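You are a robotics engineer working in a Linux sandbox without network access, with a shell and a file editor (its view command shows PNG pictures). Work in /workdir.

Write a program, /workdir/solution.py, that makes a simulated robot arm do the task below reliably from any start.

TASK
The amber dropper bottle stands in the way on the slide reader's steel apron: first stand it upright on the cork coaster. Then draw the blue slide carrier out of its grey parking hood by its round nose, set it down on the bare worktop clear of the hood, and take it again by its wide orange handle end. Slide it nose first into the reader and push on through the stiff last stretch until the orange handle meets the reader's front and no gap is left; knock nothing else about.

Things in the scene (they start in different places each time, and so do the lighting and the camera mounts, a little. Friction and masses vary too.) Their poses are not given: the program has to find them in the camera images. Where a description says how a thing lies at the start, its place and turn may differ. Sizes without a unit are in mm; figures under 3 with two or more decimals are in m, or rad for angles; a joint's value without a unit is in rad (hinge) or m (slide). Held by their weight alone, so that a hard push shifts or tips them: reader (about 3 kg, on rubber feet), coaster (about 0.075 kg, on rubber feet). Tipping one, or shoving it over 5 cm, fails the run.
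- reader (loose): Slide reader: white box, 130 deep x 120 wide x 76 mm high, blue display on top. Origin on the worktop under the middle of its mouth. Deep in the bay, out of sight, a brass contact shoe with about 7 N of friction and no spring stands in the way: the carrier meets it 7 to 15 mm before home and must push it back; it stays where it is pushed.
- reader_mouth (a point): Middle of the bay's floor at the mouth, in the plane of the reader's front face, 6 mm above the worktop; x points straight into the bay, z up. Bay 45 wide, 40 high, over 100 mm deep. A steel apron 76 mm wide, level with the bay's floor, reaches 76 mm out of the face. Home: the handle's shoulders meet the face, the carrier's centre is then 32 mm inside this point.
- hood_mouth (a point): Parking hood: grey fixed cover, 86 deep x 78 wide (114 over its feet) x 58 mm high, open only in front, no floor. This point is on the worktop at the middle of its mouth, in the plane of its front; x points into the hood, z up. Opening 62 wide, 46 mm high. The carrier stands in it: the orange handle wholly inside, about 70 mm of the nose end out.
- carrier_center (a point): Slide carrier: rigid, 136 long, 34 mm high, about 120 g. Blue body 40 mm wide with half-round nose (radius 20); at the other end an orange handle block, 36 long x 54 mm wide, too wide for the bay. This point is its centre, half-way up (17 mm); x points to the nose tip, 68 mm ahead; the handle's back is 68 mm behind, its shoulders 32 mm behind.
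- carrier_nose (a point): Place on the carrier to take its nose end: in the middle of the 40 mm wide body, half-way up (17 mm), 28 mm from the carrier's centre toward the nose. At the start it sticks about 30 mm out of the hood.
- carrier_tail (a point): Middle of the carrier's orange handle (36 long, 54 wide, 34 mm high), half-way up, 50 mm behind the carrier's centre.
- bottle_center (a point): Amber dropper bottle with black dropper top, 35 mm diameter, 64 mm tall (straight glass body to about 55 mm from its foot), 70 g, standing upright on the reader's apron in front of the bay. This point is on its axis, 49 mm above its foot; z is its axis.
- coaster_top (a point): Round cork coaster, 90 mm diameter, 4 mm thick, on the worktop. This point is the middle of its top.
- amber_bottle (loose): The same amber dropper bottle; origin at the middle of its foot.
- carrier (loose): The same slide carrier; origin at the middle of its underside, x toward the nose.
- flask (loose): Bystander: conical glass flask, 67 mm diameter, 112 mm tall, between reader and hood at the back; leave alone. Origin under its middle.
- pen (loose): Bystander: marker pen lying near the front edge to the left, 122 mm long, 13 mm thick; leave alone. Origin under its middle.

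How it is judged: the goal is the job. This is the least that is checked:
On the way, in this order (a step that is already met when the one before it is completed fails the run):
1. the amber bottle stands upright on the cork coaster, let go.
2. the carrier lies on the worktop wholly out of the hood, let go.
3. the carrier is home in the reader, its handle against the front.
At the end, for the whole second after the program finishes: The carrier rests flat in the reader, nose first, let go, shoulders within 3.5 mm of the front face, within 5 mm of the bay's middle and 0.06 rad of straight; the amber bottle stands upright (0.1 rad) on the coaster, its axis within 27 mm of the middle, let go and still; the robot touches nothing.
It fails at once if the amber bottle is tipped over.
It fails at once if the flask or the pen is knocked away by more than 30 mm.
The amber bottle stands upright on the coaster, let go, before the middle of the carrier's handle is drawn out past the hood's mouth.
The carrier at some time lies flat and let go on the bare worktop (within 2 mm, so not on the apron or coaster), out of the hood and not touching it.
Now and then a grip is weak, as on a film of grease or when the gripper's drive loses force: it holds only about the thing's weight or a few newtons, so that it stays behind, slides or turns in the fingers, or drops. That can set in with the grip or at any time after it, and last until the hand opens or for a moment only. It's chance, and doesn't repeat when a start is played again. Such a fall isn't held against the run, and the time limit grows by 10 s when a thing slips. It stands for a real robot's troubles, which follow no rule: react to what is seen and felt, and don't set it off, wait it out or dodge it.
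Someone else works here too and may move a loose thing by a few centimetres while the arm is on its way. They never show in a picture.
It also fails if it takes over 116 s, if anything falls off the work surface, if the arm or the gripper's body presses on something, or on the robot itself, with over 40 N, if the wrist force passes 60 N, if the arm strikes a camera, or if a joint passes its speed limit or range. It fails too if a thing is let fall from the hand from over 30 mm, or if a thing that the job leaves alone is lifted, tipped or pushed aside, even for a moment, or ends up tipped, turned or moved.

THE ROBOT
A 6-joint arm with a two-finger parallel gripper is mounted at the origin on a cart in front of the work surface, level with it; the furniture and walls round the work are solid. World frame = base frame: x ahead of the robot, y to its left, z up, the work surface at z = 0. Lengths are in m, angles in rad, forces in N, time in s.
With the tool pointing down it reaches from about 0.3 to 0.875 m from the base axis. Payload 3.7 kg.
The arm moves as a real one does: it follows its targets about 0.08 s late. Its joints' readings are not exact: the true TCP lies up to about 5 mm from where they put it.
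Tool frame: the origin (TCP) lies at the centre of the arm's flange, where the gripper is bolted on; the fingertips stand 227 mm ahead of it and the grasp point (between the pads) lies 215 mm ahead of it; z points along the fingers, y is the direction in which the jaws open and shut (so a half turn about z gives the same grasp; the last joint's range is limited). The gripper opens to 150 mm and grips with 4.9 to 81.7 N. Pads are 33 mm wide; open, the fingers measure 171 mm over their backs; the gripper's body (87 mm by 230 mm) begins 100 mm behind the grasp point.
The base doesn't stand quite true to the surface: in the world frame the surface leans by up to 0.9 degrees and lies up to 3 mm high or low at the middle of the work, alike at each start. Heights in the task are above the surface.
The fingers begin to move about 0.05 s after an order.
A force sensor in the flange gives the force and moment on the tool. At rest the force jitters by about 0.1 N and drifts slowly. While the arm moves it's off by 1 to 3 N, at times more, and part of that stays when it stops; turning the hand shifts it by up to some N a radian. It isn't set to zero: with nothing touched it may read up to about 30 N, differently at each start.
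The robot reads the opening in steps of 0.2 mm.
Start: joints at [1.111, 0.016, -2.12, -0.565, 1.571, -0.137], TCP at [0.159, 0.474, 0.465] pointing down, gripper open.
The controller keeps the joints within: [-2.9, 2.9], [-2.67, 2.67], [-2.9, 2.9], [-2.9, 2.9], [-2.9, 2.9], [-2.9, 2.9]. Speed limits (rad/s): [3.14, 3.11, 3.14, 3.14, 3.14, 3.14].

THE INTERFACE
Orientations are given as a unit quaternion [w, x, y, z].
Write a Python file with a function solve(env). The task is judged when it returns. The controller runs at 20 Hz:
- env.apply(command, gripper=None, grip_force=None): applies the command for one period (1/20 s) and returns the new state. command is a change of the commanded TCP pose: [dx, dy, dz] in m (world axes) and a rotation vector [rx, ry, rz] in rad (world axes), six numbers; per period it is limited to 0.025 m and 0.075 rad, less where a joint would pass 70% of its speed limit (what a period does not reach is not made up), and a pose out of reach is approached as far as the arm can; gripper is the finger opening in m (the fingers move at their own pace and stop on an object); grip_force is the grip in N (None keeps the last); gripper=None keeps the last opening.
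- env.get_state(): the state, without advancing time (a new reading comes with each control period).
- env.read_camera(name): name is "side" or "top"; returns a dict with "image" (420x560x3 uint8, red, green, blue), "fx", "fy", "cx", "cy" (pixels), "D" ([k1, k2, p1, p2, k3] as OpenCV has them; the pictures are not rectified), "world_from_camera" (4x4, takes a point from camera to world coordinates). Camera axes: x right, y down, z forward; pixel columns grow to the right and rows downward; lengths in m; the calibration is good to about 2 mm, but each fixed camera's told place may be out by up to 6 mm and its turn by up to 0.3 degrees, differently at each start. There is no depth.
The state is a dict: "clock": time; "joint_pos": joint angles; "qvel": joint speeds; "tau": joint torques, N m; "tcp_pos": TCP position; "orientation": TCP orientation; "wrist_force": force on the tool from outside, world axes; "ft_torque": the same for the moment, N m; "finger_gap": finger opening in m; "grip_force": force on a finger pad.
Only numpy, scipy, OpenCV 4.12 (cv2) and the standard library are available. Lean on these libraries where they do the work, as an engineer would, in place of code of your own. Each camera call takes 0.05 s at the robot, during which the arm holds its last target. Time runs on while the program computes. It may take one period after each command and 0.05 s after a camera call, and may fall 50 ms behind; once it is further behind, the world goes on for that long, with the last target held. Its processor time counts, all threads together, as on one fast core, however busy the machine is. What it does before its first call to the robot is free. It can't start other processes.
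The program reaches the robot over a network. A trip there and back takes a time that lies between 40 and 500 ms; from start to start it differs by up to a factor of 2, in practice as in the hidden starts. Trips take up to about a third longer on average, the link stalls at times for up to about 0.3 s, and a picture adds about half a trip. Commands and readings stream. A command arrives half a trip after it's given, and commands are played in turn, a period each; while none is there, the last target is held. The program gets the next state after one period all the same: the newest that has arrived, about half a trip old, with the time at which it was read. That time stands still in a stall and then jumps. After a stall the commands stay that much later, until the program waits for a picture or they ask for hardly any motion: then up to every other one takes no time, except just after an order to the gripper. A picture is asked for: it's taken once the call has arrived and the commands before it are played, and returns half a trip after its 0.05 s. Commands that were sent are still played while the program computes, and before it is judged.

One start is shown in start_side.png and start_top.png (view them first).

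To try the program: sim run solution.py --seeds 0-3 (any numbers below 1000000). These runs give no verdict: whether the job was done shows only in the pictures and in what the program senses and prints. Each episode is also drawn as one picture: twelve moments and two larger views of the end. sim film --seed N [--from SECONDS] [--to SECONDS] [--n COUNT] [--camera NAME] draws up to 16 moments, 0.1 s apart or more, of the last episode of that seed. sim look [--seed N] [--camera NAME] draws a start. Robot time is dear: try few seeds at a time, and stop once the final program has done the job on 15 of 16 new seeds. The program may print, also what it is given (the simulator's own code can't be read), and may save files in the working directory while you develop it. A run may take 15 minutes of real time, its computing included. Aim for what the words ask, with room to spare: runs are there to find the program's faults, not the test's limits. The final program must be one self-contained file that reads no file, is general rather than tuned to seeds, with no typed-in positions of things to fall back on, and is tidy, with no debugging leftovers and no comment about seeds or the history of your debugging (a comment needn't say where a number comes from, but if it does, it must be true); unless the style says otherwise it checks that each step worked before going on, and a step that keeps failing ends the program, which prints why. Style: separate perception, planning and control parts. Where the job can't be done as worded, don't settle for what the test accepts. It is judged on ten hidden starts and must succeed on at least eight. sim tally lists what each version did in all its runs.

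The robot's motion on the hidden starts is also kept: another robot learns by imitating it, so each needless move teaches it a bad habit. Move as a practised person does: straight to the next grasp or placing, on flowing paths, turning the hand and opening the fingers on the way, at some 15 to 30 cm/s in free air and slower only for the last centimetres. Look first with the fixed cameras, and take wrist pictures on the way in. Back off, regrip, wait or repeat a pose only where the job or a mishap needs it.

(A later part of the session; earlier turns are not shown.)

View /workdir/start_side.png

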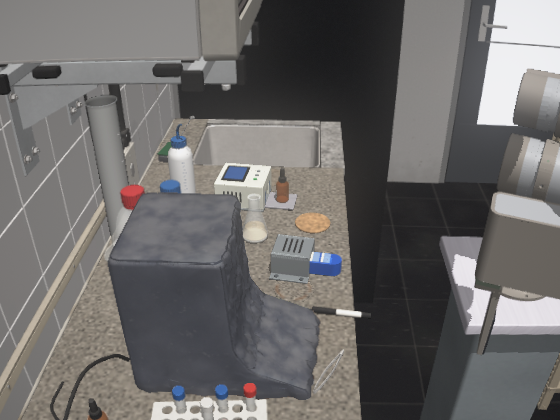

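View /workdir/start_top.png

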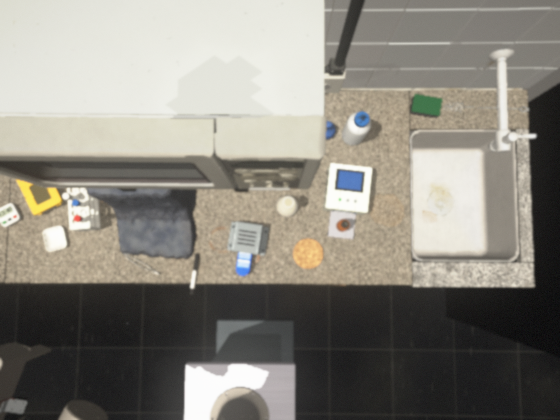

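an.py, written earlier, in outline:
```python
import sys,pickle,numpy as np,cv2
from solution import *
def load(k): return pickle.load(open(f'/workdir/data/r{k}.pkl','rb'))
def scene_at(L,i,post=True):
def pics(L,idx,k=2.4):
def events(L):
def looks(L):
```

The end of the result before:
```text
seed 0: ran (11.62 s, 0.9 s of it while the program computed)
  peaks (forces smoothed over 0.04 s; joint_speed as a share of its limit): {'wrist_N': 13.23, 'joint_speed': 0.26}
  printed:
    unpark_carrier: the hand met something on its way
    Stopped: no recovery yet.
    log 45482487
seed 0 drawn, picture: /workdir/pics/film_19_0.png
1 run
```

```bash
cd /workdir; python3 an.py 45482487; python3 -c "
from an import *
L=load('45482487');n=len(L['steps']);steps(L,n-45,n)"
```

View /workdir/v.png

```text
follow      0.43- 4.33 [0:67] [ 444.6 -294.3  127.   -34.8] Fmax [ 2.3  2.9 -1.7] gap 66.0 grip 0.0 
look        4.33- 4.84 [67:67] [ 444.6 -294.3  127.   -34.8] Fmax [0. 0. 0.] gap 66.0 grip 0.0 
follow      4.84- 5.98 [67:88] [ 441.6 -291.3   41.8  -34.8] Fmax [2.4 2.1 1.1] gap 66.0 grip 0.0 
take        5.98- 6.53 [88:99] [ 441.6 -291.3   41.8  -34.8] Fmax [ 2.   2.2 -0.8] gap 34.2 grip 15.0 
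follow      6.53- 6.88 [99:106] [ 441.6 -291.3   55.8  -34.8] Fmax [ 2.   2.2 -2.2] gap 34.2 grip 15.0 
look        6.88- 7.13 [106:106] [ 441.6 -291.3   55.8  -34.8] Fmax [0. 0. 0.] gap 34.2 grip 15.0 
follow      7.13- 8.32 [106:127] [ 464.7 -154.4   54.    -9.8] Fmax [ 2.1  3.  -1.8] gap 34.2 grip 15.0 
look        8.32- 8.57 [127:127] [ 464.7 -154.4   54.    -9.8] Fmax [0. 0. 0.] gap 34.2 grip 15.0 
follow      8.57- 9.09 [127:135] [ 464.6 -154.    42.    -9.8] Fmax [ 1.5  1.5 -1.2] gap 34.2 grip 15.0 
touch_down  9.09- 9.74 [135:148] [ 464.6 -154.    40.7   -9.8] Fmax [-2.7  1.4  8.4] gap 34.2 grip 15.0 
release     9.74- 9.94 [148:152] [ 464.6 -154.    40.7   -9.8] Fmax [-3.5  1.9 13.5] gap 34.9 grip 0.0 
follow      9.94-10.19 [152:157] [ 464.3 -154.    43.7   -9.8] Fmax [0.7 0.3 0.6] gap 70.4 grip 0.0 
1 t=4.8 2 reader [-3.2  2.9 -0.6] coaster [-3.   2.9] bottle [-3.1  3. ] carrier [-2.7  2.7  0.2] hand [ 0.4 -0.2  3.6 -0.7]
2 t=7.1 1 reader [-0.2  0.5 -0.3] coaster [-0.2  0.5] bottle(held) [-0.7 -0.  -0.3  0.  -1.6] carrier [-0.1  0.4 -1.6] hand [ 0.2 -0.2  2.3 -0.3]
3 t=8.6 1 reader [ 0.4  0.4 -0. ] coaster [0.5 0.4] bottle(held) [ 0.5  0.  -0.7 -0.   2.1] carrier [ 0.5  0.4 -1.2] hand [-0.6 -0.3  2.2  0.6]
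final shoulders [-79.2 303.1  18.5] -2699.900738561958 bottle [ 0.  -0.4]
112 7.62 [ 447.4 -256.8   55.4  -28.5] [ -4.8 -31.    0.6] [ 2.   0.5 -1.4] [-20.8 -17.7  -6.8] 15.0 34.2 15.0
113 7.67 [ 449.1 -246.9   55.2  -26.7] [ -5.8 -36.3   0.3] [ 1.3  0.7 -1.8] [-20.1 -15.5  -3.7] 15.0 34.2 15.0
114 7.72 [ 450.7 -237.1   55.1  -24.9] [ -6.5 -39.5   0.2] [ 1.7  0.7 -1.6] [-20.1 -16.9  -4.2] 15.0 34.2 15.0
115 7.77 [ 452.4 -227.2   55.   -23.1] [ -6.9 -40.8   0.2] [ 1.5  1.1 -1.1] [-16.9 -15.4  -5.7] 15.0 34.2 15.0
116 7.82 [ 454.  -217.3   54.8  -21.3] [ -7.  -41.    0.3] [ 1.8  1.  -1.1] [-13.2 -17.9  -4.6] 15.0 34.2 15.0
117 7.87 [ 455.7 -207.5   54.7  -19.5] [ -7.  -40.7   0.3] [ 1.9  1.5 -0.5] [ -9.3 -17.7  -6.3] 15.0 34.2 15.0
118 7.92 [ 457.4 -197.6   54.6  -17.7] [ -6.9 -40.4   0.4] [ 1.5  3.  -0.7] [ -6.9 -17.1  -6.2] 15.0 34.2 15.0
119 7.97 [ 459.  -187.8   54.4  -15.9] [ -6.9 -40.2   0.4] [ 1.4  1.2 -0.7] [ -8.6 -15.8  -4.7] 15.0 34.2 15.0
120 8.02 [ 460.6 -178.3   54.3  -14.2] [ -6.8 -39.8   0.4] [ 1.4  0.8 -1.1] [ -7.1 -18.4  -4.4] 15.0 34.2 15.0
121 8.07 [ 462.1 -169.8   54.2  -12.6] [ -6.6 -38.4   0.4] [ 0.8  1.9 -1.1] [-10.7 -15.8  -5.8] 15.0 34.2 15.0
122 8.12 [ 463.2 -163.    54.1  -11.4] [ -6.1 -35.3   0.4] [ 0.9  1.3 -0.7] [ -8.  -16.1  -4.8] 15.0 34.2 15.0
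123 8.17 [ 464.  -158.3   54.1  -10.5] [ -5.2 -30.2   0.3] [ 0.4  1.2 -0.8] [ -8.2 -17.1  -4.7] 15.0 34.2 15.0
124 8.22 [ 464.4 -155.7   54.   -10. ] [ -4.1 -23.3   0.2] [ 0.6  2.2 -0.7] [ -4.1 -16.   -4.2] 15.0 34.2 15.0
125 8.27 [ 464.6 -154.6   54.    -9.9] [ -2.9 -15.6   0.1] [ 1.5  2.1 -1.2] [ -2.9 -17.7  -3.5] 15.0 34.2 15.0
126 8.32 [ 464.7 -154.4   54.    -9.8] [-1.8 -8.6 -0. ] [ 1.3  2.1 -0.8] [  4.2 -20.1  -4.4] 15.0 34.2 15.0
127 8.74 [ 464.6 -154.4   53.6   -9.8] [0.3 0.1 0.9] [ 1.3  1.3 -1. ] [ -7.6 -16.5  -5.4] 15.0 34.2 15.0
128 8.79 [ 464.6 -154.2   52.1   -9.8] [ 0.3 -0.1  2.4] [ 1.5  1.4 -1.2] [ -6.4 -16.9  -4.3] 15.0 34.2 15.0
129 8.84 [ 464.6 -154.    49.5   -9.8] [ 0.3 -0.3  5. ] [ 1.4  1.4 -1.1] [ -6.7 -17.5  -5.2] 15.0 34.2 15.0
130 8.89 [ 464.6 -154.    46.5   -9.8] [ 0.4 -0.4  8.1] [ 1.2  1.5 -1.2] [ -6.  -16.4  -4.8] 15.0 34.2 15.0
131 8.94 [ 464.6 -154.    43.9   -9.8] [ 0.8 -0.6 10.9] [ 0.8  1.2 -0.9] [ -6.4 -15.1  -4.7] 15.0 34.2 15.0
132 8.99 [ 464.6 -154.    42.4   -9.8] [ 1.5 -0.9 12.1] [1.1 1.  0.3] [ -8.1 -16.9  -5.5] 15.0 34.2 15.0
133 9.04 [ 464.6 -154.    42.    -9.8] [ 1.7 -1.1 10.7] [ 0.8  1.  -0.1] [ -9.2 -16.6  -4.9] 15.0 34.2 15.0
134 9.09 [ 464.6 -154.    42.    -9.8] [ 1.4 -0.9  7.5] [ 0.7  1.1 -0.3] [ -7.  -18.2  -5.1] 15.0 34.2 15.0
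135 9.14 [ 464.6 -154.    41.7   -9.8] [ 0.7 -0.6  4.2] [ 0.9  0.6 -0.6] [ -4.9 -18.8  -6. ] 15.0 34.2 15.0
136 9.19 [ 464.6 -154.    41.4   -9.8] [-0.1 -0.2  1.7] [ 0.6 -0.4 -0.8] [ -5.2 -17.1  -4.5] 15.0 34.2 15.0
137 9.24 [ 464.6 -154.    41.1   -9.8] [-0.5  0.   0.5] [ 0.1  0.4 -1. ] [ -2.4 -16.2  -3.5] 15.0 34.2 15.0
138 9.29 [ 464.6 -154.    40.8   -9.8] [-0.4 -0.   0.7] [ 0.7  0.2 -0.5] [ -6.2 -17.1  -6.9] 15.0 34.2 15.0
139 9.34 [ 464.6 -154.    40.5   -9.8] [-0.1 -0.2  1.3] [ 0.8  0.6 -0.3] [ -3.9 -18.9  -4.8] 15.0 34.2 15.0
140 9.39 [ 464.6 -154.    40.2   -9.8] [ 0.2 -0.2  1.8] [ 0.4  0.7 -0.4] [ -5.4 -17.4  -5.5] 15.0 34.2 15.0
141 9.44 [ 464.6 -154.    39.9   -9.8] [ 0.5 -0.3  2.2] [ 0.2  0.6 -0.2] [ -6.8 -19.3  -4.5] 15.0 34.2 15.0
142 9.49 [ 464.6 -154.    39.6   -9.8] [ 0.6 -0.2  2.3] [ 0.4  0.3 -0.8] [ -5.4 -17.   -6. ] 15.0 34.2 15.0
143 9.54 [ 464.6 -154.    39.3   -9.8] [ 0.6 -0.2  2.3] [ 0.6  0.3 -1. ] [ -7.  -18.4  -5.2] 15.0 34.2 15.0
144 9.59 [ 464.6 -154.    39.    -9.8] [ 0.7 -0.2  2.2] [ 0.6  0.2 -0.5] [ -5.2 -18.1  -4.6] 15.0 34.2 15.0
145 9.64 [ 464.6 -154.    38.7   -9.8] [ 0.6 -0.1  2.2] [ 0.7 -0.2 -0.5] [ -6.8 -16.   -5.2] 15.0 34.2 15.0
146 9.69 [ 464.6 -154.    38.4   -9.8] [ 0.8 -0.1  2.3] [-1.2  1.1  5.3] [20.1 22.7 -4.9] 15.0 34.2 15.0
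147 9.74 [ 464.6 -154.    40.7   -9.8] [ 1.  -0.2 -0. ] [-2.7  1.4  8.4] [31.4 48.9 -4.2] 15.0 34.2 15.0
148 9.79 [ 464.6 -154.    40.7   -9.8] [ 1.2 -0.3 -0.1] [-3.2  1.7 10.6] [35.8 64.2 -5.6] 66.0 34.2 15.0
149 9.84 [ 464.6 -154.    40.7   -9.8] [ 1.4 -0.4 -0.1] [-3.5  1.9 13.5] [47.3 81.3 -3.3] 66.0 34.2 15.0
150 9.89 [ 464.6 -154.    40.7   -9.8] [ 1.5 -0.4 -0.1] [-3.2  1.4 10.4] [39.7 68.9 -4.6] 66.0 34.2 15.0
151 9.94 [ 464.6 -154.    40.7   -9.8] [ 1.  -0.2  0.1] [0.7 0.1 0.4] [ -6.2 -19.3  -5.9] 66.0 34.9 0.0
152 9.99 [ 464.6 -154.    41.    -9.8] [ 0.7 -0.  -0.1] [ 0.1 -0.1  0.5] [ -6.3 -15.2  -5.4] 76.0 40.2 0.0
153 10.04 [ 464.4 -154.    42.7   -9.8] [ 0.8  0.  -1.7] [ 0.  -0.3  0.5] [ -8.8 -14.7  -3.8] 76.0 47.8 0.0
154 10.09 [ 464.3 -154.    43.3   -9.8] [ 0.7  0.1 -2.3] [ 0.2 -0.1  0.6] [ -7.7 -17.8  -5.5] 76.0 56.3 0.0
155 10.14 [ 464.3 -154.    43.6   -9.8] [ 0.6  0.1 -2.7] [0.4 0.2 0.4] [ -7.3 -18.9  -5.4] 76.0 63.2 0.0
156 10.19 [ 464.3 -154.    43.7   -9.8] [ 0.4  0.2 -2.6] [0.7 0.3 0.2] [ -8.4 -16.   -5.2] 76.0 70.4 0.0
```

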